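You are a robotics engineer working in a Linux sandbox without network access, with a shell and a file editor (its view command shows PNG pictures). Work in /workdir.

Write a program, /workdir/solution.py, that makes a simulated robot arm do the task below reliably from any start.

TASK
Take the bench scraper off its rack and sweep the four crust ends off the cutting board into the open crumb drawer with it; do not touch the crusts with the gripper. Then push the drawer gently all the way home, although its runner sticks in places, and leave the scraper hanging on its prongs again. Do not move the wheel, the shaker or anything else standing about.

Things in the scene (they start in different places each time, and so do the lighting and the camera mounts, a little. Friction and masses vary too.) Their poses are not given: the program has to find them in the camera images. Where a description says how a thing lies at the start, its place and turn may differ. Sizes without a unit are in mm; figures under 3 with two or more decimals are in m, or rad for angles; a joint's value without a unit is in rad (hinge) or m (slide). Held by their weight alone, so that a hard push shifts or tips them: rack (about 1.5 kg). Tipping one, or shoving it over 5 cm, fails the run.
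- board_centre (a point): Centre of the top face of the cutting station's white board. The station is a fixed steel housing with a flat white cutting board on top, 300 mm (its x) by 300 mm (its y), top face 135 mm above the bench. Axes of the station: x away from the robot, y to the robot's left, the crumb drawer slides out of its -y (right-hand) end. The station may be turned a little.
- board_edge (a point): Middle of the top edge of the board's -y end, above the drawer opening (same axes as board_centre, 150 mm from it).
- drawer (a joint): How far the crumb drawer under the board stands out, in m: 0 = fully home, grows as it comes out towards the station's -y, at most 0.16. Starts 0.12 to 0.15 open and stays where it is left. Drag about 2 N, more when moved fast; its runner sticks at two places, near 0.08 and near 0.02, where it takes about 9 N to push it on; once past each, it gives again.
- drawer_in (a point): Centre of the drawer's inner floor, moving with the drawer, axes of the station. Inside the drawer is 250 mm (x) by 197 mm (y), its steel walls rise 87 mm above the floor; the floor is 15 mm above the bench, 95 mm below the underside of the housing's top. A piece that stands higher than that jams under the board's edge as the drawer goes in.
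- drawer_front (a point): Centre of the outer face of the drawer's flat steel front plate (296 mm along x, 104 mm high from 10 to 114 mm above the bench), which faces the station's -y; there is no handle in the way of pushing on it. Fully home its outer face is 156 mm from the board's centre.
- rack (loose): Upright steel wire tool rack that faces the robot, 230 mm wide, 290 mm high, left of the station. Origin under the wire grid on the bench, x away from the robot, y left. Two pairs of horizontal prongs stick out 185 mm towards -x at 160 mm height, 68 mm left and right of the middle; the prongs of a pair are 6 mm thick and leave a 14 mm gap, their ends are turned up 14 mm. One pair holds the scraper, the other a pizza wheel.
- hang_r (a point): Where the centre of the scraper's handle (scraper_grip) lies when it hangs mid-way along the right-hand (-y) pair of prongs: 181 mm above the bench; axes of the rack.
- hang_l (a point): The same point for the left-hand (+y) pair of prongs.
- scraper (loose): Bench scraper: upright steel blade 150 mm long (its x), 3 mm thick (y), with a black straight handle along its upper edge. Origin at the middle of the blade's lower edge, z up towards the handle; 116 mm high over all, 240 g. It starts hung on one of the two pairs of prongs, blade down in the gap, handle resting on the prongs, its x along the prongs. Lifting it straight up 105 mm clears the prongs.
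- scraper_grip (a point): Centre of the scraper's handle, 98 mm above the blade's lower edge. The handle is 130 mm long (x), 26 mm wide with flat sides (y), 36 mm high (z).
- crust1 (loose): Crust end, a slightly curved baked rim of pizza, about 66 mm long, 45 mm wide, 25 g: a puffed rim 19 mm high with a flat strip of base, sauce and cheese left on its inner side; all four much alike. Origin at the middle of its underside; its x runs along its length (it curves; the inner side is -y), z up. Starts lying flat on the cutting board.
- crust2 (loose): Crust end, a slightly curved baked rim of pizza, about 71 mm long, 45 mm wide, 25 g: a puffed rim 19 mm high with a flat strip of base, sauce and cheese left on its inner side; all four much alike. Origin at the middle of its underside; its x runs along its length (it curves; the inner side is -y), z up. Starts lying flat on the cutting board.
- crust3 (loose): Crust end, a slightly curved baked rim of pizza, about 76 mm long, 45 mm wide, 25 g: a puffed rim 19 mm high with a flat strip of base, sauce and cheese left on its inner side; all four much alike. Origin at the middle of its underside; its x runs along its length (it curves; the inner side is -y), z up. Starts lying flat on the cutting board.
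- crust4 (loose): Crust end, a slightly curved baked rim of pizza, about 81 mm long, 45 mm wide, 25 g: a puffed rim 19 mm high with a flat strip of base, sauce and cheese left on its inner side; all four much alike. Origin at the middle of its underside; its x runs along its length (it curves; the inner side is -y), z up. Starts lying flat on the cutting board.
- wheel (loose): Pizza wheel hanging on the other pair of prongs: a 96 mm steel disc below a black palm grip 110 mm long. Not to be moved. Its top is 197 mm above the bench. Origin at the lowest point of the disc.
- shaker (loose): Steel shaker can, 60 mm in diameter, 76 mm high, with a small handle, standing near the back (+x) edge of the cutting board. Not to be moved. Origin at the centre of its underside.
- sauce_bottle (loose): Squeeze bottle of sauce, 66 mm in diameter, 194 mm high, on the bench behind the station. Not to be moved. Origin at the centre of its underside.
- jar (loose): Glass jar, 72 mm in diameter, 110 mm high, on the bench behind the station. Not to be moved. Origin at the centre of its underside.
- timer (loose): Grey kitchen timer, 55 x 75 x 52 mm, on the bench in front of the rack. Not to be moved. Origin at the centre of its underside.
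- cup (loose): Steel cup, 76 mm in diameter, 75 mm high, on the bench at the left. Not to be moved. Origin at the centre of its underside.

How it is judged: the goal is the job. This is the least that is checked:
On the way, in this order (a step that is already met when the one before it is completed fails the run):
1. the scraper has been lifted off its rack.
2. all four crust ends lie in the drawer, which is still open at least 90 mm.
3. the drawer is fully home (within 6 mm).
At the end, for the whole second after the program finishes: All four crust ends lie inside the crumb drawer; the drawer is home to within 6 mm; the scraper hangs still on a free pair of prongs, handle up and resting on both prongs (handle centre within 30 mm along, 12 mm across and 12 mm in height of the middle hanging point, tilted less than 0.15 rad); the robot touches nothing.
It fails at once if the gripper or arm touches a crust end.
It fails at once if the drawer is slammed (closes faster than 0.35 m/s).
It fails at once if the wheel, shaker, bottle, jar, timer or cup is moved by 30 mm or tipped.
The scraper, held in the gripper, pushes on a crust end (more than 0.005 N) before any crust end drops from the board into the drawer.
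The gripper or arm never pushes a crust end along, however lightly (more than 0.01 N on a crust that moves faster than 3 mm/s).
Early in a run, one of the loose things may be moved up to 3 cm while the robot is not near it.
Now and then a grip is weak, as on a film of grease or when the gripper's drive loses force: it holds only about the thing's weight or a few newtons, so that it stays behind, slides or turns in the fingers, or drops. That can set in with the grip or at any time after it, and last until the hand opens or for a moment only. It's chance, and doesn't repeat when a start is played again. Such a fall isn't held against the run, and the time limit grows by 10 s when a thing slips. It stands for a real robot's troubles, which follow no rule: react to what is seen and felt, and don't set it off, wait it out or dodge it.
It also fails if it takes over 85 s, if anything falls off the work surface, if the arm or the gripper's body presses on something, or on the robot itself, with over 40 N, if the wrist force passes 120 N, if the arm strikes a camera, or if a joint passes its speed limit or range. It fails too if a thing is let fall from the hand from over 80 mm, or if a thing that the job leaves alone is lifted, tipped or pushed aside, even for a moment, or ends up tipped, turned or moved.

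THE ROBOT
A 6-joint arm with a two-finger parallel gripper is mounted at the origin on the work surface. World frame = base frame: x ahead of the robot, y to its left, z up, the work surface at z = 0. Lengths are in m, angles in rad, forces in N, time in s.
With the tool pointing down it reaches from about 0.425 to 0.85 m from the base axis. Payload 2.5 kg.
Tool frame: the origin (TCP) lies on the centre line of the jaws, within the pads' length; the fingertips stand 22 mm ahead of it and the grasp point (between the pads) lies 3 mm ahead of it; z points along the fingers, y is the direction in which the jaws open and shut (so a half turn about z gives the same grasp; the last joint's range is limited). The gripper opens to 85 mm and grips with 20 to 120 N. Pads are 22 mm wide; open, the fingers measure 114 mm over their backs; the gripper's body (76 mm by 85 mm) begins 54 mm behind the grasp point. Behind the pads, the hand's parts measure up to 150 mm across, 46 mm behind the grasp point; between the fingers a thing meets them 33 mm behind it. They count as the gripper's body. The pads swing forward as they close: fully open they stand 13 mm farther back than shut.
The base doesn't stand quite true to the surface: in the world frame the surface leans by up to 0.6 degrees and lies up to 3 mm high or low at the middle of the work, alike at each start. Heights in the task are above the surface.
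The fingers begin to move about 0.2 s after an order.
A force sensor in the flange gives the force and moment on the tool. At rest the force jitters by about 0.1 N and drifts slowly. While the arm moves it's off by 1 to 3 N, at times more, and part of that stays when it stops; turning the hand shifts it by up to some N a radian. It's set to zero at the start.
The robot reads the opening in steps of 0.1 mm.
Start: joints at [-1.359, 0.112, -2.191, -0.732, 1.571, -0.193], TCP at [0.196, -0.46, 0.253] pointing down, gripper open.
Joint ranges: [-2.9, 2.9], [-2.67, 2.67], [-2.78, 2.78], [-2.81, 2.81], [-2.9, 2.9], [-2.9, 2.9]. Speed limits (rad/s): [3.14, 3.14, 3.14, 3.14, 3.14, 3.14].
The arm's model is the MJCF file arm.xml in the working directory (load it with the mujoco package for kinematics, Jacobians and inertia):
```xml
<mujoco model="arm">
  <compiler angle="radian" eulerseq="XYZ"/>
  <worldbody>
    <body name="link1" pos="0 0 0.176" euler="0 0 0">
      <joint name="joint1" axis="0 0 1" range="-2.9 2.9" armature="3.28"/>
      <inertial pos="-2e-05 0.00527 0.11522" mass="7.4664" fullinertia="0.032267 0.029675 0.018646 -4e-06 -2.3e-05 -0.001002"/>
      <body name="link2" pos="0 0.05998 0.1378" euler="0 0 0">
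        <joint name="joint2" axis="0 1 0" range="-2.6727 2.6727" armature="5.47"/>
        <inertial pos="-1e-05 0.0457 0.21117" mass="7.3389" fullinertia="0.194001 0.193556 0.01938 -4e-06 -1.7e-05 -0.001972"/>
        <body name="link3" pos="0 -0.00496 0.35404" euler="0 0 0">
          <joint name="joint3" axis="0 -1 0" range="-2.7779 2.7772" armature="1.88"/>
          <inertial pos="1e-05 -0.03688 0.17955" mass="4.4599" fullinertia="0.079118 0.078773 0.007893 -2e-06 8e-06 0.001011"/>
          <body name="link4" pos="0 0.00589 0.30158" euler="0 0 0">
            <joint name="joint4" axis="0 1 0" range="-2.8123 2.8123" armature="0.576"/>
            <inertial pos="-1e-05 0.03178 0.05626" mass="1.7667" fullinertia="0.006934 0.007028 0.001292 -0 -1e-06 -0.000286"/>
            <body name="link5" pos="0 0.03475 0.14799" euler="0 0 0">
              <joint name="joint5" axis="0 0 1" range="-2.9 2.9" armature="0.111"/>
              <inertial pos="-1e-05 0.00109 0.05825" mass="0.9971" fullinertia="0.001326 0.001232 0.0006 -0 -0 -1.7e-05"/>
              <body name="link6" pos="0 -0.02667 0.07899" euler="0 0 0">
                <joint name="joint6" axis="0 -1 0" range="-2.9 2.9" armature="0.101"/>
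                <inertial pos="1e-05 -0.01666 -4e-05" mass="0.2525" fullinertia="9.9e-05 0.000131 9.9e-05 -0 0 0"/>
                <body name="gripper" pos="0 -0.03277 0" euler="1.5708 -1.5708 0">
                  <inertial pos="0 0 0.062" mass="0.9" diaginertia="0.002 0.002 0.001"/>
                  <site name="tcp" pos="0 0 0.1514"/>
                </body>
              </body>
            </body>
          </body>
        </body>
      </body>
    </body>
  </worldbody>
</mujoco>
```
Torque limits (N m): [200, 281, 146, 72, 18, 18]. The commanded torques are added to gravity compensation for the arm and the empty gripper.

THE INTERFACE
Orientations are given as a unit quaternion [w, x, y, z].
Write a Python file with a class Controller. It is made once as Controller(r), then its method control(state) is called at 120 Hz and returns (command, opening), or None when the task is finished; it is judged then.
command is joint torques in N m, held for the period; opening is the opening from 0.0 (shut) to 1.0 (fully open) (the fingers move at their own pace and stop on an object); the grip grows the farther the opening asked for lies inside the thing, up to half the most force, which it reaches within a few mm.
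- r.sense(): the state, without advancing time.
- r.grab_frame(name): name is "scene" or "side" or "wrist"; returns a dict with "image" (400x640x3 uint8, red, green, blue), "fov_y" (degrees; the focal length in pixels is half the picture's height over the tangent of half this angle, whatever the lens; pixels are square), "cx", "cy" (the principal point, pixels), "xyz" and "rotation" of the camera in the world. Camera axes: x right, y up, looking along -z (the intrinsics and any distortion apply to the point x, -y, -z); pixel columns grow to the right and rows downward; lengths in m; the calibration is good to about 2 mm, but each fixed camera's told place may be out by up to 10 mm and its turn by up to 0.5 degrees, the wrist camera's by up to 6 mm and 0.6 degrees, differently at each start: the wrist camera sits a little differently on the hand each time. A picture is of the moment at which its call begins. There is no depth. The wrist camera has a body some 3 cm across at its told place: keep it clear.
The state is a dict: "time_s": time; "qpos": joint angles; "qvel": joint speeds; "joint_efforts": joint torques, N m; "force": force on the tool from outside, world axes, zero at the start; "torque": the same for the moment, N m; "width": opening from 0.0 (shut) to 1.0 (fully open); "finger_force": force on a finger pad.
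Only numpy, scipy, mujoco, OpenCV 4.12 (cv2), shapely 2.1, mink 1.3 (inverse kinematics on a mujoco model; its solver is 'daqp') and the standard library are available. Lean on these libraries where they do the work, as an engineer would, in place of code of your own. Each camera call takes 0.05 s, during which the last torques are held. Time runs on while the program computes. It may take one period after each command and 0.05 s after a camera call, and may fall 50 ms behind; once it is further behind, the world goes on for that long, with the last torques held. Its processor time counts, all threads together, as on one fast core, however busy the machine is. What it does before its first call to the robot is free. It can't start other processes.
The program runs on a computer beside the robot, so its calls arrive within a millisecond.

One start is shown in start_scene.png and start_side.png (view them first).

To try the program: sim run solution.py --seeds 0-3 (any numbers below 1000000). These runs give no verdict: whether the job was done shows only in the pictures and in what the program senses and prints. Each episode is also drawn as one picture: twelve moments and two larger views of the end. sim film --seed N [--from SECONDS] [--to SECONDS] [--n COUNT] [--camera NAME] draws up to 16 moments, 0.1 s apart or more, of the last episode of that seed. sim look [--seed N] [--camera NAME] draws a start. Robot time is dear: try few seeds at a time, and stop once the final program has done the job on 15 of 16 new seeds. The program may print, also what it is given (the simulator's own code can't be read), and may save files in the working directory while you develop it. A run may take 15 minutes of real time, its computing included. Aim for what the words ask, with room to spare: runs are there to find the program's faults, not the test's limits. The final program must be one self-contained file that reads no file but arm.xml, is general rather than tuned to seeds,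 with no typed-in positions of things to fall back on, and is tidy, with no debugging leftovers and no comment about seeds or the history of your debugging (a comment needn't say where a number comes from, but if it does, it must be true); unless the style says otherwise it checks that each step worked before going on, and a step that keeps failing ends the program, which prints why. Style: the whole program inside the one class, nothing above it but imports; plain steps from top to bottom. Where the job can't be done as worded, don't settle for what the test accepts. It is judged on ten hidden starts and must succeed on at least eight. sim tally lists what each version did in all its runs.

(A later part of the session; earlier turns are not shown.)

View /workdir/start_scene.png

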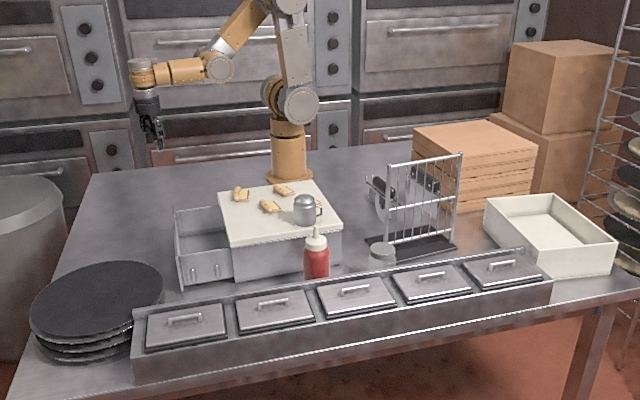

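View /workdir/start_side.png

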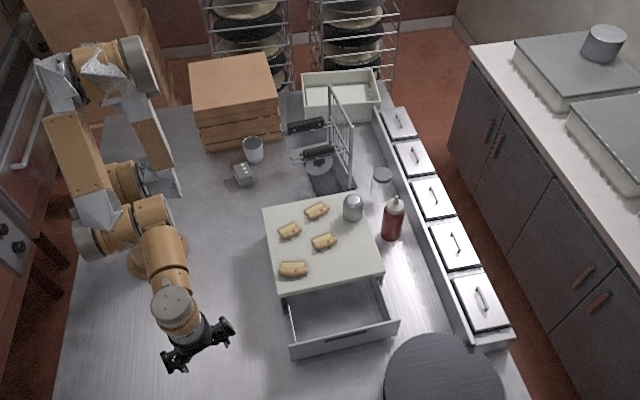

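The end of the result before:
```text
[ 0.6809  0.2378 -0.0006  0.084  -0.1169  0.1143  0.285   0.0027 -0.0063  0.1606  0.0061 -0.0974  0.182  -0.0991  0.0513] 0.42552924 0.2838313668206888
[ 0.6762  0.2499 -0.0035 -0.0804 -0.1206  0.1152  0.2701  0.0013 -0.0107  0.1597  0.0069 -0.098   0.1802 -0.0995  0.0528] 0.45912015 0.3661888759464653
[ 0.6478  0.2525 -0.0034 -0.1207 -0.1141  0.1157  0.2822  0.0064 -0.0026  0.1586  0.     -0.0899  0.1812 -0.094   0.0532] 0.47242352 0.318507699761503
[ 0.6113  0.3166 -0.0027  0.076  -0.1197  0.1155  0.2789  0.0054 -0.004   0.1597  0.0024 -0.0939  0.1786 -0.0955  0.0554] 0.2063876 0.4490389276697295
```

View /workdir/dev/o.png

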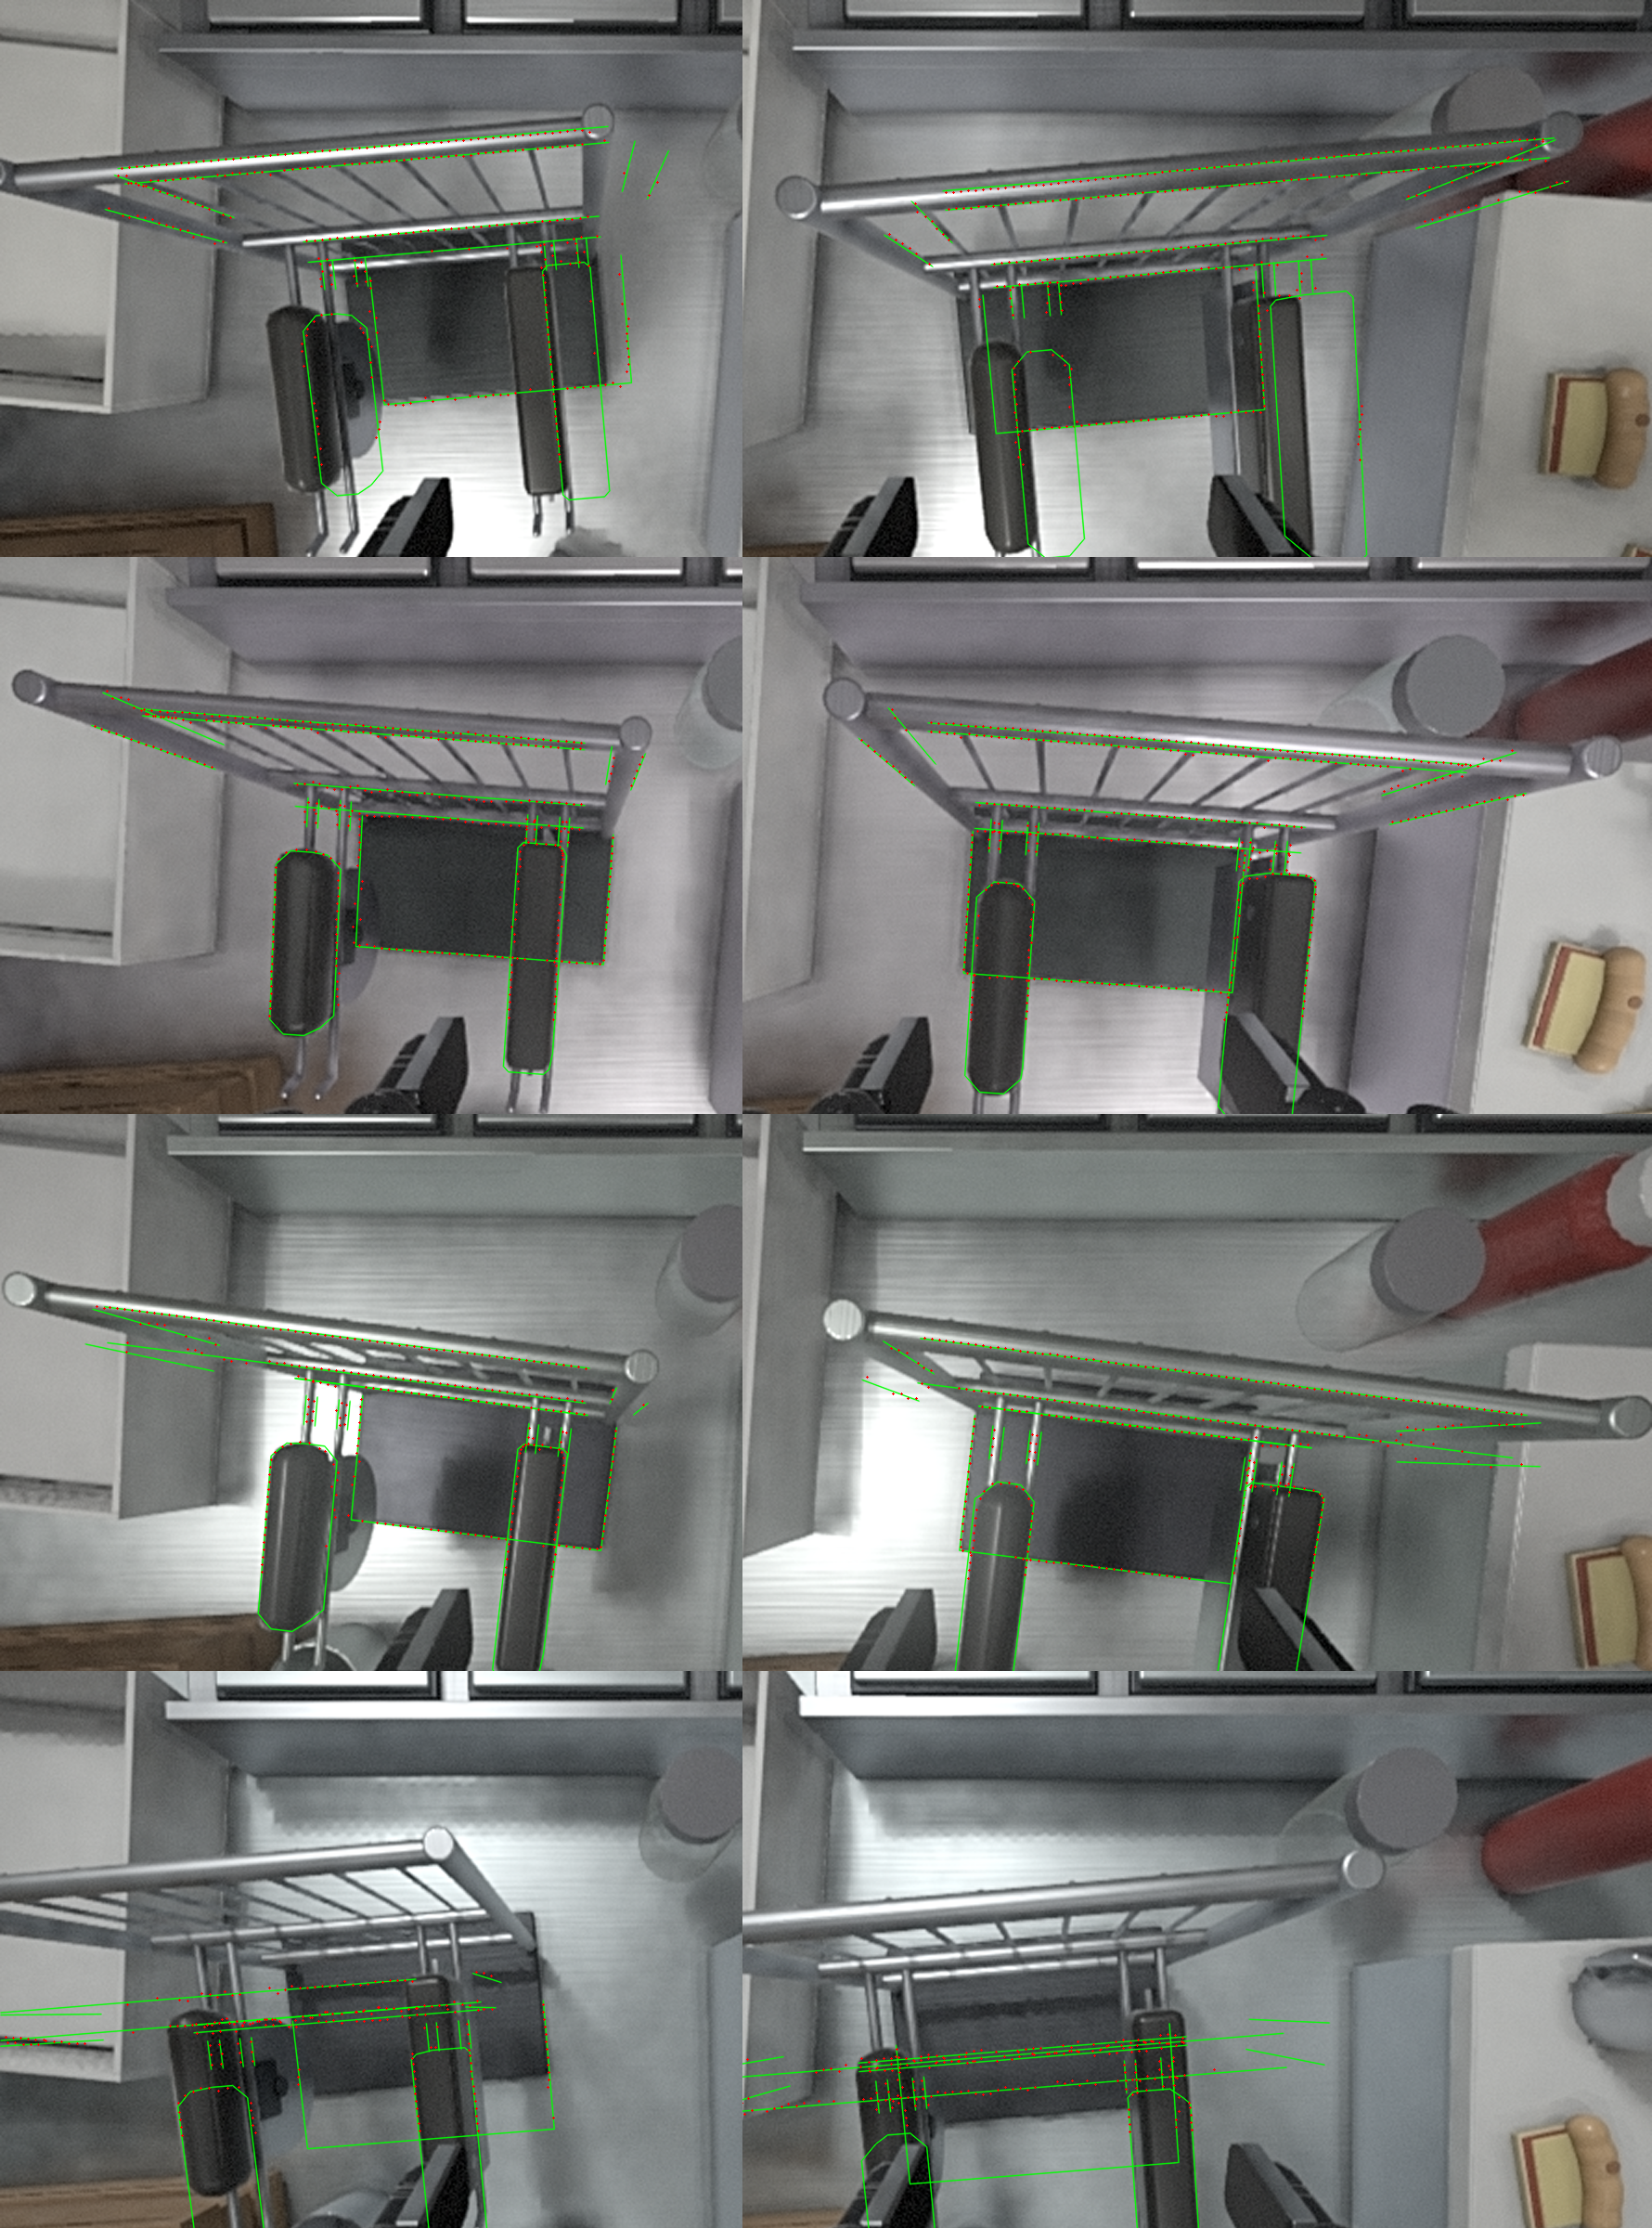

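```bash
cd /workdir; cat > solution.py <<'E'
import itertools

import cv2
import mink
import mujoco
import numpy as np
import shapely
from scipy.cluster.vq import kmeans2
from scipy.optimize import least_squares
from scipy.spatial.transform import Rotation


class Controller:
    """Sweeps the crusts into the drawer with the scraper, hangs it up and shuts the drawer.

    The steps are generators that yield one torque command per control period. Poses are
    4x4 matrices. The station's frame has its origin at the centre of the board's top face.
    """

    DT = 1 / 120
    BOARD_HALF, BOARD_HEIGHT = 0.15, 0.135
    BLADE_HALF, HANDLE_HEIGHT, HANDLE_WIDTH = 0.075, 0.098, 0.026
    HANG_X, HANG_Y, HANG_Z = -0.0925, 0.068, 0.083  # the hanging scraper's origin in the rack's frame
    LIFT = 0.145        # lift off the prongs that also clears the wheel and the shaker
    HOVER = 0.008       # height of the blade over the board between strokes
    TILT = 0.12         # the hand leans back to keep its camera clear of the rack
    NEAREST = 0.42      # least distance of the hand from the base axis
    JAWS = 0.085
    CRUST_AREA = 0.0033

    class Failure(Exception):
        """A step could not be done."""

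    def __init__(self, r):
        cv2.setNumThreads(1)
        self.robot = r
        self.model = mujoco.MjModel.from_xml_path("arm.xml")
        self.model.opt.gravity[:] = 0
        self.data = mujoco.MjData(self.model)
        self.ik = mink.Configuration(self.model)
        self.ik_task = mink.FrameTask("tcp", "site", position_cost=1.0, orientation_cost=0.3)

        self.state = r.sense()
        self.q_ref, self.v_ref = np.array(self.state["qpos"]), np.zeros(6)
        self.integral = np.zeros(6)
        self.target = self.tool_pose()
        self.force = np.zeros(3)
        self.opening = 1.0
        self.camera_error = {"wrist": np.zeros(6), "side": np.zeros(6)}
        self.good_grip = self.pose(z=self.HANDLE_HEIGHT + 0.009) @ self.hand()  # tool in the scraper's frame
        self.steps = self.job()

    def control(self, state):
        self.state = state
        self.force += 0.3 * (state["force"] - self.force)
        try:
            return next(self.steps), self.opening
        except StopIteration:
            self.say("done")
        except self.Failure as why:
            self.say(f"giving up: {why}")
        return None

    def say(self, text):
        print(f"{self.state['time_s']:5.1f} s  {text}")

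    # ------------------------------------------------------------------ the job

    def job(self):
        yield from self.find_station()
        yield from self.find_rack()
        yield from self.take_scraper()
        yield from self.sweep_board()
        yield from self.hang_scraper()
        yield from self.check_drawer()
        yield from self.shut_drawer()

    def find_station(self):
        """Finds the board and the shaker, and calibrates the wrist and side cameras on the way."""
        board = self.box(self.BOARD_HALF, self.BOARD_HALF, 0)
        side = yield from self.look("side")
        within_reach = self.pose(0.6, 0, self.BOARD_HEIGHT)
        rough, _ = self.search(side, within_reach, [(board, 0)], (0.2, 0.3), 0.008, 0.25)
        seen = yield from self.look("wrist")
        self.camera_mount = np.linalg.solve(seen["tool"], seen["pose"])

        views = []
        for yaw in (-1.2, 0):
            yield from self.move(self.camera_over(rough @ self.pose(z=0.42, yaw=yaw)))
            views.append((yield from self.look("wrist")))
        rough, _ = self.search(views[-1], rough, [(board, 0)], (0.04, 0.04), 0.004, 0.08)

        # The open pads' far edges, in the tool frame, tie the camera to the hand.
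        pads = np.array([[[x, y, z], [-0.011, y, 0.009]] for y in (-0.0425, 0.0425)
                         for x, z in ((0.006, 0.009), (-0.011, -0.011))])
        edges = self.outline(views[-1], rough, board)

        def wrist_model(x):
            station = rough @ self.nudge(x[6:])
            return ([(v, self.project(v, station, edges, x[:6]), 0) for v in views]
                    + [(dict(v, rows=400), self.project(v, v["tool"], pads, x[:6]), 0) for v in views])

        x, quality = self.fit(wrist_model, [0.004] * 3 + [0.006] * 3 + [0.02, 0.02, 0.005, 0.006, 0.006, 0.05], 14)
        if quality < 0.5:
            raise self.Failure("the cutting board was not found")
        self.camera_error["wrist"], self.station = x[:6], rough @ self.nudge(x[6:])

        self.camera_error["side"], quality = self.fit(
            lambda x: [(side, self.project(side, self.station, edges, x), 0)], [0.007] * 3 + [0.006] * 3, 10)
        if quality < 0.4:
            raise self.Failure("the side camera does not see the board where the wrist camera does")
        self.shaker = self.find_shaker(views[-1], self.pose(0.1), (0.04, 0.13))
        self.say(f"station at {self.station[:3, 3].round(3)}, shaker on it at {self.shaker.round(3)}")

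    def find_rack(self):
        """Looks left of the station for the rack, and tells the scraper from the wheel."""
        left = self.station @ self.pose(0.04, 0.37, -self.BOARD_HEIGHT)
        yield from self.move(self.camera_over(left @ self.pose(z=0.52)))
        view = yield from self.look("wrist")
        self.scraper_side = 1
        rough, _ = self.search(view, left @ self.pose(-self.HANG_X), self.rack_parts(), (0.1, 0.12), 0.004, 0.35)

        yield from self.move(self.camera_over(rough @ self.pose(self.HANG_X - 0.01, z=0.46)))
        views = [view, (yield from self.look("wrist"))]
        fits = {}
        for self.scraper_side in (-1, 1):
            fits[self.scraper_side] = self.fit_rack(views, rough)
        self.scraper_side = max(fits, key=lambda side: fits[side][2])
        self.rack, self.scraper, quality = fits[self.scraper_side]
        if quality < 0.35:
            raise self.Failure("the rack was not found")
        self.say(f"rack at {self.rack[:3, 3].round(3)}, scraper on the {'left' if self.scraper_side > 0 else 'right'}")

    def take_scraper(self):
        """Grips the handle and lifts it part of the way, so that a slip only drops it back on the prongs."""
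        for _ in range(4):
            yield from self.find_hanging_scraper()
            yield from self.grip_hanging_scraper()
            yield from self.carry(self.scraper @ self.pose(z=0.02))
            if (yield from self.grip_is_good()):
                self.say("scraper in hand")
                return
            self.say("the scraper slipped; gripping it again")
            yield from self.lower_onto_prongs(self.scraper)
        raise self.Failure("the scraper keeps slipping out of the fingers")

    def sweep_board(self):
        """Looks, sweeps the best lane and returns along it, until the board is clear."""
        crusts = yield from self.find_crusts()
        for stroke in range(7):
            if not crusts:
                self.say("board clear")
                return
            start, end = self.plan_stroke(crusts)
            self.say(f"{len(crusts)} on the board; sweeping from {start.round(3)} to {end.round(3)}")
            if stroke == 0:
                yield from self.carry(self.scraper @ self.pose(z=self.LIFT))
                yield from self.carry(self.on_board(*start, self.HANG_Z + self.LIFT - self.BOARD_HEIGHT))
                yield from self.carry(self.on_board(*start, 0.03))
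                yield from self.measure_grip()
            else:
                yield from self.carry(self.on_board(rest[0], start[1], self.HOVER))
                yield from self.carry(self.on_board(*start, self.HOVER))
            yield from self.scrape(start, end)

            rest = start + (end - start) * max(0, (start[1] - 0.135) / (start[1] - end[1]))
            yield from self.carry(self.on_board(*end, self.HOVER))
            yield from self.carry(self.on_board(*rest, self.HOVER))
            yield from self.renew_grip(rest)
            crusts = yield from self.find_crusts()
        raise self.Failure("crusts are still on the board after seven strokes")

    def hang_scraper(self):
        x, y, _ = np.linalg.solve(self.station, self.target @ np.linalg.inv(self.grip))[:3, 3]
        yield from self.carry(self.on_board(x, y, self.HANG_Z + self.LIFT - self.BOARD_HEIGHT))
        yield from self.carry(self.hang_pose() @ self.pose(z=self.LIFT))
        for _ in range(3):
            view = yield from self.measure_grip()
            self.rack, _, _ = self.fit_rack([view], self.rack, with_scraper=False)
            yield from self.carry(self.hang_pose() @ self.pose(z=0.09))
            if not (yield from self.feel(self.rack[:3, 2] * -0.025, 0.03, 4.0)):
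                break
            self.say("the blade missed the gap")
            yield from self.carry(self.hang_pose() @ self.pose(z=self.LIFT))
        else:
            raise self.Failure("the blade does not go in between the prongs")

        for _ in range(3):
            yield from self.lower_onto_prongs(self.hang_pose())
            yield from self.find_hanging_scraper()
            off = np.linalg.solve(self.hang_pose(), self.scraper)[:3, 3]
            if np.all(abs(off) < (0.018, 0.005, 0.006)):
                self.say(f"scraper hung, {(off * 1000).round(1)} mm from the middle of the prongs")
                return
            self.say("the scraper hangs badly; setting it straight")
            yield from self.grip_hanging_scraper()
            yield from self.carry(self.scraper @ self.pose(z=0.012))
        raise self.Failure("the scraper does not hang straight")

    def check_drawer(self):
        yield from self.move(self.camera_over(self.rack @ self.pose(self.HANG_X, self.HANG_Y * self.scraper_side, 0.48)))
        yield from self.move(self.camera_over(self.station @ self.pose(0, -0.22, 0.32)))
        view = yield from self.look("wrist")

    def shut_drawer(self):
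        """Pushes on the front plate with the shut fingertips until the drawer meets its stop."""
        def fingertips(opening, z=-0.05):
            at = self.station @ self.pose(0, -0.156 - opening, z, yaw=-np.pi / 2)
            return at @ self.hand(-0.35) @ self.pose(-0.011, 0, -0.022)

        self.opening = 0.0
        inward = self.station[:3, 1]
        yield from self.move(fingertips(0.18, z=0.05))
        yield from self.move(fingertips(0.18))
        for _ in range(3):
            rest = self.force.copy()
            gap = inward @ (fingertips(0.008) - self.target)[:3, 3]
            stopped = yield from self.feel(inward * gap, 0.04, 25.0, rest)
            if not stopped:
                stopped = yield from self.feel(inward * 0.018, 0.012, 18.0, rest)
            gap = inward @ (fingertips(0) - self.tool_pose())[:3, 3]
            yield from self.move(fingertips(gap + 0.03))
            if stopped and abs(gap) < 0.004:
                self.say(f"drawer home, its stop felt {gap * 1000:.1f} mm from where it was expected")
                yield from self.move(fingertips(0.06, z=0.08))
                return
            self.say(f"the drawer stopped {gap * 1000:.0f} mm out")
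        raise self.Failure("the drawer does not go home")

    # ------------------------------------------------------------------ handling the scraper

    def find_hanging_scraper(self):
        yield from self.move(self.camera_over(self.hang_pose() @ self.pose(-0.01, z=0.35)))
        view = yield from self.look("wrist")
        rough, _ = self.search(view, self.rack, self.rack_parts(), (0.04, 0.04), 0.003, 0.06)
        self.rack, self.scraper, quality = self.fit_rack([view], rough)
        if quality < 0.35:
            raise self.Failure("the scraper is not seen on its prongs")

    def grip_hanging_scraper(self):
        self.opening, self.grip = 0.65, self.good_grip
        yield from self.move(self.scraper @ self.pose(z=0.05) @ self.grip)
        yield from self.move(self.scraper @ self.grip)
        yield from self.set_jaws(0.0)

    def lower_onto_prongs(self, hang):
        if self.holding():
            yield from self.carry(hang @ self.pose(z=0.006))
            yield from self.feel(hang[:3, 2] * -0.012, 0.012, 4.0)
        yield from self.set_jaws(0.65)
        self.opening = 1.0
        yield from self.move(self.pose(z=0.05) @ self.target)

    def holding(self):
        return abs(self.state["width"] * self.JAWS - self.HANDLE_WIDTH) < 0.005

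    def measure_grip(self):
        """Finds how the handle sits in the fingers. It can only slide and turn between the pads."""
        view = yield from self.look("wrist")
        if not self.holding():
            raise self.Failure("the scraper has dropped out of the hand")
        middle = view["tool"] @ np.linalg.inv(self.grip) @ self.pose(z=self.HANDLE_HEIGHT)
        handle = self.box(0.065, 0.013, 0.018, 0.003)
        edges = self.outline(view, middle, handle)
        x, quality = self.fit(lambda x: [(view, self.project(view, middle @ self.nudge(x), edges), 1)],
                              [0.005, 0.0005, 0.005, 1e-6, 0.05, 0.005], 12)
        x[[1, 3, 5]] = 0
        self.grip = np.linalg.solve(middle @ self.nudge(x) @ self.pose(z=-self.HANDLE_HEIGHT), view["tool"])
        return view

    def grip_is_good(self):
        if not self.holding():
            return False
        yield from self.measure_grip()
        slip = self.good_grip @ np.linalg.inv(self.grip)
        return np.hypot(slip[0, 3], slip[2, 3]) < 0.005

    def renew_grip(self, place):
        """If the scraper has slipped, stands it on the board between the fingers and grips it afresh."""
        for _ in range(4):
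            if (yield from self.grip_is_good()):
                return
            if not self.holding():
                raise self.Failure("the scraper has dropped out of the hand")
            self.say("the scraper slipped; gripping it again")
            yield from self.carry(self.on_board(*place, 0.002))
            yield from self.feel(self.station[:3, 2] * -0.006, 0.012, 4.0)
            yield from self.set_jaws((self.HANDLE_WIDTH + 0.008) / self.JAWS)
            self.grip = self.good_grip
            yield from self.carry(self.on_board(*place, 0))
            yield from self.set_jaws(0.0)
            yield from self.carry(self.on_board(*place, self.HOVER))
        raise self.Failure("the scraper keeps slipping in the fingers")

    def plan_stroke(self, crusts):
        """Picks the straight stroke, from behind all crusts to the drawer, that takes most of them squarely."""
        y0 = max(crust.bounds[3] for crust in crusts) + 0.012
        y1 = -self.BOARD_HALF + 0.003
        shaker = shapely.Point(self.shaker)
        best, best_score = None, 0.0
        for x0, drift in itertools.product(np.arange(-0.12, 0.09, 0.005), np.arange(-0.06, 0.061, 0.02)):
            start, end = np.array([x0, y0]), np.array([x0 + drift, y1])
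            half = np.array([self.BLADE_HALF, 0])
            lane = shapely.Polygon([start - half, start + half, end + half, end - half])
            path = shapely.LineString([self.on_board(*p, 0)[:2, 3] for p in (start, end)])
            if lane.distance(shaker) < 0.058 or path.distance(shapely.Point(0, 0)) < self.NEAREST:
                continue
            score = -abs(drift)
            for crust in (c for c in crusts if c.intersects(lane)):
                x, y = crust.centroid.coords[0]
                along = x - np.interp(y + 0.025, [y1, y0], [end[0], x0])
                hold = self.BLADE_HALF - abs(along)
                score += np.interp(hold, [0.005, 0.02, 0.035, 0.075], [0, 0.7, 1, 1.1])
                score -= np.interp(hold, [-0.03, 0, 0.03], [0, 1, 0]) * np.interp(abs(x), [0.03, 0.09], [0, 1.5])
                score -= np.interp(abs(end[0] + along), [0.06, 0.08, 0.12], [0, 0.2, 2]) * (hold > 0)
            if score > best_score:
                best, best_score = (start, end), score
        if best is None:
            raise self.Failure("no stroke reaches the crusts without touching the shaker")
        return best

    def scrape(self, start, end):
        """Draws the blade from start to end, pressing lightly on the board."""
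        yield from self.carry(self.on_board(*start, 0.003))
        yield from self.wait(0.1)
        rest, height = self.force.copy(), 0.003
        shares = np.r_[np.zeros(60), self.ease(0.6 + np.linalg.norm(end - start) / 0.1)]
        for share in shares:
            x, y = start + share * (end - start)
            push = self.station[:3, :3].T @ (self.force - rest)
            if abs(push[1]) > 15 or not self.holding():
                self.say("the blade caught on something")
                return
            if y < self.BOARD_HALF - 0.002:
                height = max(height + np.clip(push[2] - 3.0, -5, 10) * 0.003 * self.DT, -0.006)
            yield self.servo(self.on_board(x, y, height) @ self.grip)

    # ------------------------------------------------------------------ finding things

    def rack_parts(self):
        """The rack's base plate, the wheel's grip and the scraper's handle: all dark, in the rack's frame."""
        y = self.HANG_Y * self.scraper_side
        return [(self.box(0.0675, 0.115, 0.003) + (-0.0475, 0, 0.003), 1),
                (self.box(0.054, 0.014, 0.017, 0.009) + (self.HANG_X, -y, 0.18), 1),
                (self.box(0.065, 0.013, 0.018, 0.003) + (self.HANG_X, y, 0.181), 1)]

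    def fit_rack(self, views, rough, with_scraper=True):
        """Returns the rack's pose, the scraper's pose and how well they match the pictures."""
        parts = self.rack_parts()[:3 if with_scraper else 2]
        outlines = [(v, i, self.outline(v, rough, part)) for v in views for i, (part, _) in enumerate(parts)]

        def poses(x):
            rack = rough @ self.pose(*x[:3], yaw=x[3])
            return rack, rack @ self.pose(x[4]), rack @ self.pose(*x[5:8])

        def model(x):
            at = poses(x)
            return [(v, self.project(v, at[i], edges), 1) for v, i, edges in outlines]

        x, quality = self.fit(model, [0.01, 0.01, 0.001, 0.05, 0.005, 0.005, 0.0005, 0.0002], 7)
        rack, _, moved = poses(x)
        return rack, moved @ self.pose(self.HANG_X, self.HANG_Y * self.scraper_side, self.HANG_Z), quality

    def find_shaker(self, view, near, spread):
        can = np.array([[r * np.cos(a), r * np.sin(a), z] for a in np.arange(12) * np.pi / 6
                        for r, z in ((0.03, 0), (0.03, 0.062), (0.021, 0.076))])
        found, _ = self.search(view, self.station @ near, [(can, 0)], spread, 0.002, 0)
        return np.linalg.solve(self.station, found)[:2, 3]

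    def crust_mask(self, view, height, ys):
        """Rectifies the picture onto a level of the station's frame; returns its points and which are crust."""
        grid = np.stack(np.meshgrid(np.arange(-0.18, 0.16, 0.002), np.arange(*ys, 0.002), height), -1)[:, :, 0]
        pixels = self.project(view, self.station, grid).astype(np.float32)
        colour = cv2.remap(view["image"], pixels, None, cv2.INTER_LINEAR) + 5.0
        colour /= np.median((colour / colour.sum(2, keepdims=True)).reshape(-1, 3), axis=0)
        red, green, blue = np.moveaxis(colour / colour.sum(2, keepdims=True), 2, 0)
        mask = ((red - blue > 0.07) & (green > 0.28) & (green > blue)).astype(np.uint8)
        return grid[..., :2], cv2.morphologyEx(mask, cv2.MORPH_CLOSE, np.ones((3, 3)))

    def find_crusts(self):
        """Returns the outlines of the crusts on the board, in the station's frame."""
        view = yield from self.look("side")
        points, mask = self.crust_mask(view, 0.004, (-self.BOARD_HALF, self.BOARD_HALF + 0.04))
        count, labels = cv2.connectedComponents(mask)
        crusts = []
        for blob in (points[labels == i] for i in range(1, count)):
            pieces = len(blob) * 0.002 ** 2 / self.CRUST_AREA
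            if pieces > 0.25 and abs(blob.mean(0)).max() < self.BOARD_HALF:
                _, piece = kmeans2(blob, max(1, int(pieces + 0.35)), minit="++", seed=0)
                crusts += [shapely.MultiPoint(blob[piece == i]).convex_hull for i in np.unique(piece)]
        return crusts

    # ------------------------------------------------------------------ matching shapes to pictures

    def look(self, name):
        """Takes a picture at rest. With no torque added, joint friction holds the arm while it is worked on."""
        yield from self.wait(0.1)
        yield np.zeros(6)
        tool, frame = self.tool_pose(), self.robot.grab_frame(name)
        pose = self.pose(*frame["xyz"])
        pose[:3, :3] = Rotation.from_quat(frame["rotation"], scalar_first=True).as_matrix()
        grey = cv2.cvtColor(frame["image"], cv2.COLOR_RGB2GRAY).astype(np.float32) + 20
        return dict(frame, name=name, tool=tool, pose=pose, grey=cv2.GaussianBlur(grey, (0, 0), 0.7),
                    focal=len(grey) / 2 / np.tan(np.radians(frame["fov_y"]) / 2),
                    rows=238 if name == "wrist" else len(grey))  # the rows above the fingers

    def project(self, view, pose, points, error=None):
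        error = self.camera_error[view["name"]] if error is None else error
        to_camera = np.linalg.solve(view["pose"] @ self.nudge(error), pose)
        p = points @ to_camera[:3, :3].T + to_camera[:3, 3]
        return p[..., :2] / p[..., 2:] * (-view["focal"], view["focal"]) + (view["cx"], view["cy"])

    def outline(self, view, pose, corners):
        """The segments between the corners of a convex body that make up its silhouette."""
        hull = cv2.convexHull(self.project(view, pose, corners).astype(np.float32), returnPoints=False)[:, 0]
        return np.stack([corners[hull], corners[np.roll(hull, -1)]], axis=1)

    @staticmethod
    def sample(segments, spacing):
        """Spreads points along pixel segments; returns each one's segment, end weights and outward normal."""
        along = segments[:, 1] - segments[:, 0]
        length = np.linalg.norm(along, axis=1) + 1e-9
        counts = np.maximum(1, np.round(length / spacing)).astype(int)
        index = np.repeat(np.arange(len(segments)), counts)
        share = np.concatenate([(np.arange(n) + 0.5) / n for n in counts])
        return index, np.c_[1 - share, share][..., None], (along[:, ::-1] * (1, -1) / length[:, None])[index]

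    def search(self, view, centre, parts, spread, step, turn):
        """Tries a grid of places and turns about centre; returns the pose whose outlines lie best on edges.

        parts lists (corners, dark); dark is 1 for a body darker than its background, 0 if it may be either.
        """
        smooth = cv2.GaussianBlur(np.log(view["grey"]), (0, 0), 1.2)
        gradient = np.dstack([cv2.Sobel(smooth, -1, 1, 0), cv2.Sobel(smooth, -1, 0, 1)])[:view["rows"]]
        shifts = np.stack(np.meshgrid(*[np.arange(-s, s + step / 2, step) for s in spread], 0), -1).reshape(-1, 3)
        best, best_score = None, -np.inf
        for yaw in np.linspace(-turn, turn, 1 + 2 * round(turn / 0.04)):
            turned, score = self.pose(yaw=yaw), 0
            for corners, dark in parts:
                edges = self.outline(view, centre @ turned, corners)
                index, ends, normals = self.sample(self.project(view, centre @ turned, edges), 12)
                points = (edges[index] * ends).sum(1) @ turned[:3, :3].T
                pixels = self.project(view, centre, shifts[:, None] + points).astype(np.float32)
                across = np.einsum("ijk,jk->ij", cv2.remap(gradient, pixels, None, cv2.INTER_LINEAR), normals)
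                score = score + np.tanh((across if dark else abs(across)) / 0.4).sum(1)
            if score.max() > best_score:
                best, best_score = centre @ self.pose(*shifts[score.argmax()], yaw=yaw), score.max()
        return best, best_score

    def find_edges(self, view, segments, dark, radius):
        """Looks across the segments for the picture's strongest edge within radius pixels."""
        index, ends, normals = self.sample(segments, 4)
        points = (segments[index] * ends).sum(1)
        offsets = np.arange(-radius - 0.5, radius + 0.6, 0.5)
        across = (points[:, None] + offsets[:, None] * normals[:, None]).astype(np.float32)
        profile = cv2.remap(view["grey"], across, None, cv2.INTER_CUBIC, borderMode=cv2.BORDER_REPLICATE)
        slope = (profile[:, 2:] - profile[:, :-2]) / profile.mean(1, keepdims=True)
        slope, offsets = slope if dark else abs(slope), offsets[1:-1]
        peak = (slope * (1 - 0.4 * (offsets / radius) ** 2)).argmax(1)
        inner = peak.clip(1, len(offsets) - 2)
        a, b, c = (slope[np.arange(len(peak)), inner + k] for k in (-1, 0, 1))
        offset = offsets[inner] + np.clip((a - c) / np.minimum(a - 2 * b + c, -1e-6) / 4, -0.5, 0.5)
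        visible = np.all((points > 2) & (points < (view["grey"].shape[1] - 2, view["rows"])), axis=1)
        weight = np.clip(b / 0.06, 0, 1) * (peak == inner)
        return [item[visible] for item in (index, ends, normals, points + offset[:, None] * normals, weight)]

    def fit(self, model, spread, radius):
        """Moves a model's outlines onto the pictures' edges.

        model(x) lists (view, pixel segments, dark); x is expected within spread of zero.
        Returns x and the share of the outlines that lies on an edge.
        """
        spread, z = np.array(spread), np.zeros(len(spread))
        for reach in np.round(np.geomspace(radius, 2, 4)):
            found = [self.find_edges(*sight, reach) for sight in model(z * spread)]
            scale = 0.2 + 0.15 * reach

            def misses(z):
                return np.concatenate([weight * (((segments[index] * ends).sum(1) - edge) * normals).sum(1)
                                       for (_, segments, _), (index, ends, normals, edge, weight)
                                       in zip(model(z * spread), found)])

            def residuals(z):
                miss = misses(z)
                return np.r_[np.sign(miss) * scale * np.sqrt(np.log1p((miss / scale) ** 2)), z]

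            z = least_squares(residuals, z, ftol=1e-3, max_nfev=8).x
        weights = np.concatenate([item[-1] for item in found])
        return z * spread, (weights * (abs(misses(z)) < 0.7)).sum() / max(len(weights), 1)

    # ------------------------------------------------------------------ geometry

    @staticmethod
    def nudge(x):
        """The pose for a shift x[:3] and a rotation vector x[3:]."""
        pose = np.eye(4)
        pose[:3, :3], pose[:3, 3] = cv2.Rodrigues(np.array(x[3:], float))[0], x[:3]
        return pose

    def pose(self, x=0.0, y=0.0, z=0.0, yaw=0.0):
        return self.nudge([x, y, z, 0, 0, yaw])

    def hand(self, tilt=TILT):
        """The hand pointing down, its camera towards +x, its fingers tilted towards +x."""
        return self.nudge([0, 0, 0, 0, -tilt, 0]) @ np.diag([1.0, -1.0, -1.0, 1.0])

    def camera_over(self, pose):
        """The tool pose that puts the wrist camera at the given place, looking down."""
        return pose @ self.hand() @ self.pose(*-self.camera_mount[:3, 3])

    def on_board(self, x, y, z):
        return self.station @ self.pose(x, y, z)

    def hang_pose(self):
        return self.rack @ self.pose(self.HANG_X, self.HANG_Y * self.scraper_side, self.HANG_Z)

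    @staticmethod
    def box(x, y, z, chamfer=0.0):
        """The corners of a chamfered box with the given half sizes."""
        signs = np.array(list(itertools.product((-1, 1), repeat=3)))
        return np.unique(np.concatenate([signs * ([x, y, z] - chamfer * (1 - axis)) for axis in np.eye(3)]), axis=0)

    # ------------------------------------------------------------------ motion

    def tool_pose(self):
        self.data.qpos[:] = self.state["qpos"]
        mujoco.mj_kinematics(self.model, self.data)
        pose = self.pose(*self.data.site("tcp").xpos)
        pose[:3, :3] = self.data.site("tcp").xmat.reshape(3, 3)
        return pose

    def servo(self, target):
        """The torques for one period of following a tool pose: inverse dynamics with PID feedback."""
        self.target = target
        self.ik.update(self.q_ref)
        self.ik_task.set_target(mink.SE3.from_matrix(target))
        for _ in range(2):
            self.ik.integrate_inplace(mink.solve_ik(self.ik, [self.ik_task], 1.0, "daqp", damping=1e-6), 1.0)
        velocity = (self.ik.q - self.q_ref) / self.DT
        rate = np.array([28, 28, 28, 32, 36, 36])
        spring = rate ** 2 * (self.q_ref - self.state["qpos"])
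        self.integral += 5 * spring * self.DT
        self.data.qpos[:], self.data.qvel[:] = self.state["qpos"], self.state["qvel"]
        self.data.qacc[:] = (np.clip((velocity - self.v_ref) / self.DT, -10, 10) + spring + self.integral
                             + 1.6 * rate * (velocity - self.state["qvel"]))
        self.q_ref, self.v_ref = self.ik.q, velocity
        mujoco.mj_inverse(self.model, self.data)
        return self.data.qfrc_inverse.copy()

    def ease(self, seconds):
        t = np.linspace(0, 1, int(seconds / self.DT) + 1)[1:]
        return t ** 3 * (10 - 15 * t + 6 * t * t)

    def wait(self, seconds):
        for _ in range(int(seconds / self.DT)):
            yield self.servo(self.target)

    def move(self, goal, acceleration=1.5):
        start = self.target
        shift = goal[:3, 3] - start[:3, 3]
        turn = Rotation.from_matrix(start[:3, :3].T @ goal[:3, :3]).as_rotvec()
        seconds = max(0.25, np.sqrt(5.8 * np.linalg.norm(shift) / acceleration), 1.1 * np.sqrt(np.linalg.norm(turn)))
        for share in self.ease(seconds):
            yield self.servo(self.pose(*share * shift) @ start @ self.nudge([0, 0, 0, *share * turn]))

    def carry(self, scraper_pose):
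        yield from self.move(scraper_pose @ self.grip, acceleration=1.0)

    def feel(self, shift, speed, limit, rest=None):
        """Moves by shift until the force against the motion reaches limit; returns whether it did."""
        if rest is None:
            yield from self.wait(0.1)
            rest = self.force.copy()
        start, length = self.target, np.linalg.norm(shift)
        for gone in np.arange(0, length, speed * self.DT):
            if (rest - self.force) @ shift / length > limit:
                return True
            yield self.servo(self.pose(*shift * gone / length) @ start)
        return False

    def set_jaws(self, opening):
        """Orders an opening and waits until the fingers have stopped."""
        self.opening = opening
        yield from self.wait(0.3)
        for _ in range(15):
            before = self.state["width"]
            yield from self.wait(0.1)
            if abs(self.state["width"] - before) < 0.003:
                return
E
cat > dev/wrap.py <<'E'

import pickle, time
Sol=Controller
class Controller(Sol):
    def __init__(s,r):
        s.L=[]; s.V=[]; s.E=[]; super().__init__(r)
    def look(s,name):
        v=yield from super().look(name)
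        v['t']=s.state['time_s']; s.V.append({k:x for k,x in v.items() if k!='grey'}); return v
    def fit(s,model,spread,radius):
        t=time.process_time(); x,q=super().fit(model,spread,radius)
        s.E.append((s.state['time_s'],[(v['t'],S) for v,S,_ in model(x)],x.copy(),q))
        if VERB: print('      fit t=%.1f q=%.2f cpu=%.2f'%(s.state['time_s'],q,time.process_time()-t),np.round(x*1000,1).tolist())
        return x,q
    def measure_grip(s):
        v=yield from super().measure_grip()
        sl=s.good_grip@np.linalg.inv(s.grip); h=sl@[0,0,.098,1]
        print('      t=%.1f grip: handle dx %.1f dz %.1f pitch %.1f deg'%(s.state['time_s'],h[0]*1e3,(h[2]-.098)*1e3,np.degrees(sl[0,2])))
        return v
    def control(s,st):
        try: o=super().control(st)
        except Exception:
            import traceback; print(traceback.format_exc()); o=None
        s.L.append(np.r_[st['time_s'],st['qpos'],s.q_ref,st['force'],st['torque'],st['width'],st['finger_force'],s.target[:3,3],s.tool_pose()[:3,3],s.opening])
        if o is None:
            k=int(s.V[0]['xyz'][0]*1e7)%100000; print('saved',k)
            pickle.dump(dict(L=np.array(s.L),V=s.V,E=s.E,**{a:getattr(s,a,None) for a in('station','rack','camera_error','shaker','scraper_side')}),open(f'dev/r_{k}.pkl','wb'))
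        return o
E
cat > dev/go.sh <<'E'
cd /workdir; (cat solution.py dev/wrap.py; echo "VERB=${V:-0}") > dev/run.py; sim run dev/run.py --seeds $1
E
cat > dev/off.py <<'E'
import sys,os,pickle,glob,numpy as np,cv2,time
os.chdir('/workdir'); sys.path.insert(0,'/workdir'); np.set_printoptions(precision=4,suppress=True,linewidth=200)
from solution import Controller
class R:
    def sense(s): return dict(qpos=np.array([-1.359,0.112,-2.191,-0.732,1.571,-0.193]),qvel=np.zeros(6),time_s=0,force=np.zeros(3),width=1)
def load(k):
    D=pickle.load(open(k if '/' in str(k) else f'dev/r_{k}.pkl','rb')); c=Controller(R())
    for a in('station','rack','camera_error','shaker','scraper_side'): setattr(c,a,D[a])
    for v in D['V']: v['grey']=cv2.GaussianBlur(cv2.cvtColor(v['image'],cv2.COLOR_RGB2GRAY).astype('f4')+20,(0,0),.7)
    return c,D
def draw(v,segs,k=2):
    im=cv2.resize(v['image'][...,::-1],None,fx=k,fy=k,interpolation=cv2.INTER_CUBIC)
    for S in segs:
        for s in S: cv2.line(im,*[tuple((((q+.5)*k-.5)*16).astype(int).tolist()) for q in s],(0,255,0),1,cv2.LINE_AA,4)
    cv2.putText(im,'%.1f'%v.get('t',0),(5,20),0,.7,(0,255,255),2); return im
def sheet(ims,n,path='dev/o.png'):
    ims=list(ims)
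    while len(ims)%n: ims.append(ims[0]*0)
    cv2.imwrite(path,np.vstack([np.hstack(ims[i:i+n]) for i in range(0,len(ims),n)]))
if __name__=='__main__':
    c,D=load(sys.argv[1]); sheet([draw(v,[S for e in D['E'] for t,S in e[1] if t==v['t']],1) for v in D['V']],4)
E
cat > dev/t5.py <<'E'
from off import *
from scipy.spatial.transform import Rotation
c=Controller(R())
# servo sanity
c.state=R().sense(); t=time.time()
for i in range(100): u=c.servo(c.target)
print(u,(time.time()-t)/100)
cal=pickle.load(open('dev/cal3.pkl','rb')); ims=[]
for p in sorted(glob.glob('dev/p2_*.pkl')):
    L,F=pickle.load(open(p,'rb')); V=[]
    for f in F:
        c.robot=type('X',(),{'grab_frame':lambda s,n:f})(); g=c.look(f['name'])
        try:
            while 1: next(g)
        except StopIteration as e: V.append(e.value)
    x=cal[p[4:]]; c.camera_error['wrist']=x[:6]; c.station=c.pose(*x[6:9],yaw=x[9])@c.nudge([0,0,0,*x[10:12],0])
    board=c.box(.15,.15,0); t=time.time(); r,sc=c.search(V[0],c.pose(.6,0,.135),[(board,0)],(.2,.3),.008,.25); print(r[:3,3],sc,c.station[:3,3],time.time()-t)
    c.scraper_side=1; left=c.station@c.pose(.04,.37,-.135)
    t=time.time(); r,sc=c.search(V[5],left@c.pose(.0925),c.rack_parts(),(.1,.12),.004,.35); print(r[:3,3],sc,time.time()-t)
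    for c.scraper_side in(1,-1): rk,s,q=c.fit_rack(V[5:7],r); print(c.scraper_side,rk[:3,3],q)
    sh=c.find_shaker(V[4],c.pose(.1),(.04,.13)); print(sh)
    ims.append(draw(V[5],[c.project(V[5],rk,c.outline(V[5],rk,P)) for P,_ in c.rack_parts()],1))
    pts,m=c.crust_mask(V[0],.004,(-.15,.19)); n,l=cv2.connectedComponents(m); print([(l==i).sum()*4e-6 for i in range(1,n)])
sheet(ims,2)
E
python dev/t5.py
```

```text
[0. 0. 0. 0. 0. 0.] 0.00034251213073730467
[ 0.552 -0.1    0.135] 23.2451410186654 [ 0.5588 -0.1128  0.127 ] 0.11213922500610352
[ 0.6947  0.2578 -0.0038] 35.32243016533028 0.342010498046875
1 [ 0.6952  0.2608 -0.0005] 0.47697705
-1 [ 0.696   0.2618 -0.0045] 0.47670305
[ 0.112 -0.012]
[np.float64(0.000148), np.float64(0.002288), np.float64(0.0004919999999999999), np.float64(0.002012)]
[ 0.544 -0.124  0.135] 23.273273233546554 [ 0.55   -0.1135  0.1271] 0.10114431381225586
[ 0.6949  0.2547 -0.0043] 29.804341558020738 0.35587430000305176
1 [ 0.6921  0.2489 -0.0017] 0.38566804
-1 [ 0.6924  0.2491 -0.0032] 0.489976
[0.116 0.034]
[np.float64(0.002348), np.float64(0.0028439999999999997), np.float64(0.0020959999999999998), np.float64(0.0025759999999999997)]
[ 0.528 -0.116  0.135] 23.630373329783268 [ 0.5365 -0.118   0.1273] 0.09550881385803223
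[ 0.6478  0.2484 -0.0033] 27.871051635389165 0.319049596786499
1 [ 0.6474  0.2517 -0.0028] 0.5815449
-1 [ 0.6475  0.2526 -0.0025] 0.58802927
[ 0.114 -0.024]
[np.float64(0.001524), np.float64(0.002028), np.float64(0.001488), np.float64(0.002104)]
[ 0.52  -0.1    0.135] 23.30917187192742 [ 0.5228 -0.1034  0.1274] 0.08717584609985352
[ 0.6477  0.3195 -0.0034] 31.85959453387832 0.35260748863220215
1 [ 0.6487  0.32   -0.0018] 0.3929677
-1 [ 0.6494  0.3207 -0.0041] 0.3737603
[0.114 0.064]
[np.float64(0.00258), np.float64(0.001836), np.float64(0.002696), np.float64(0.00214)]
```

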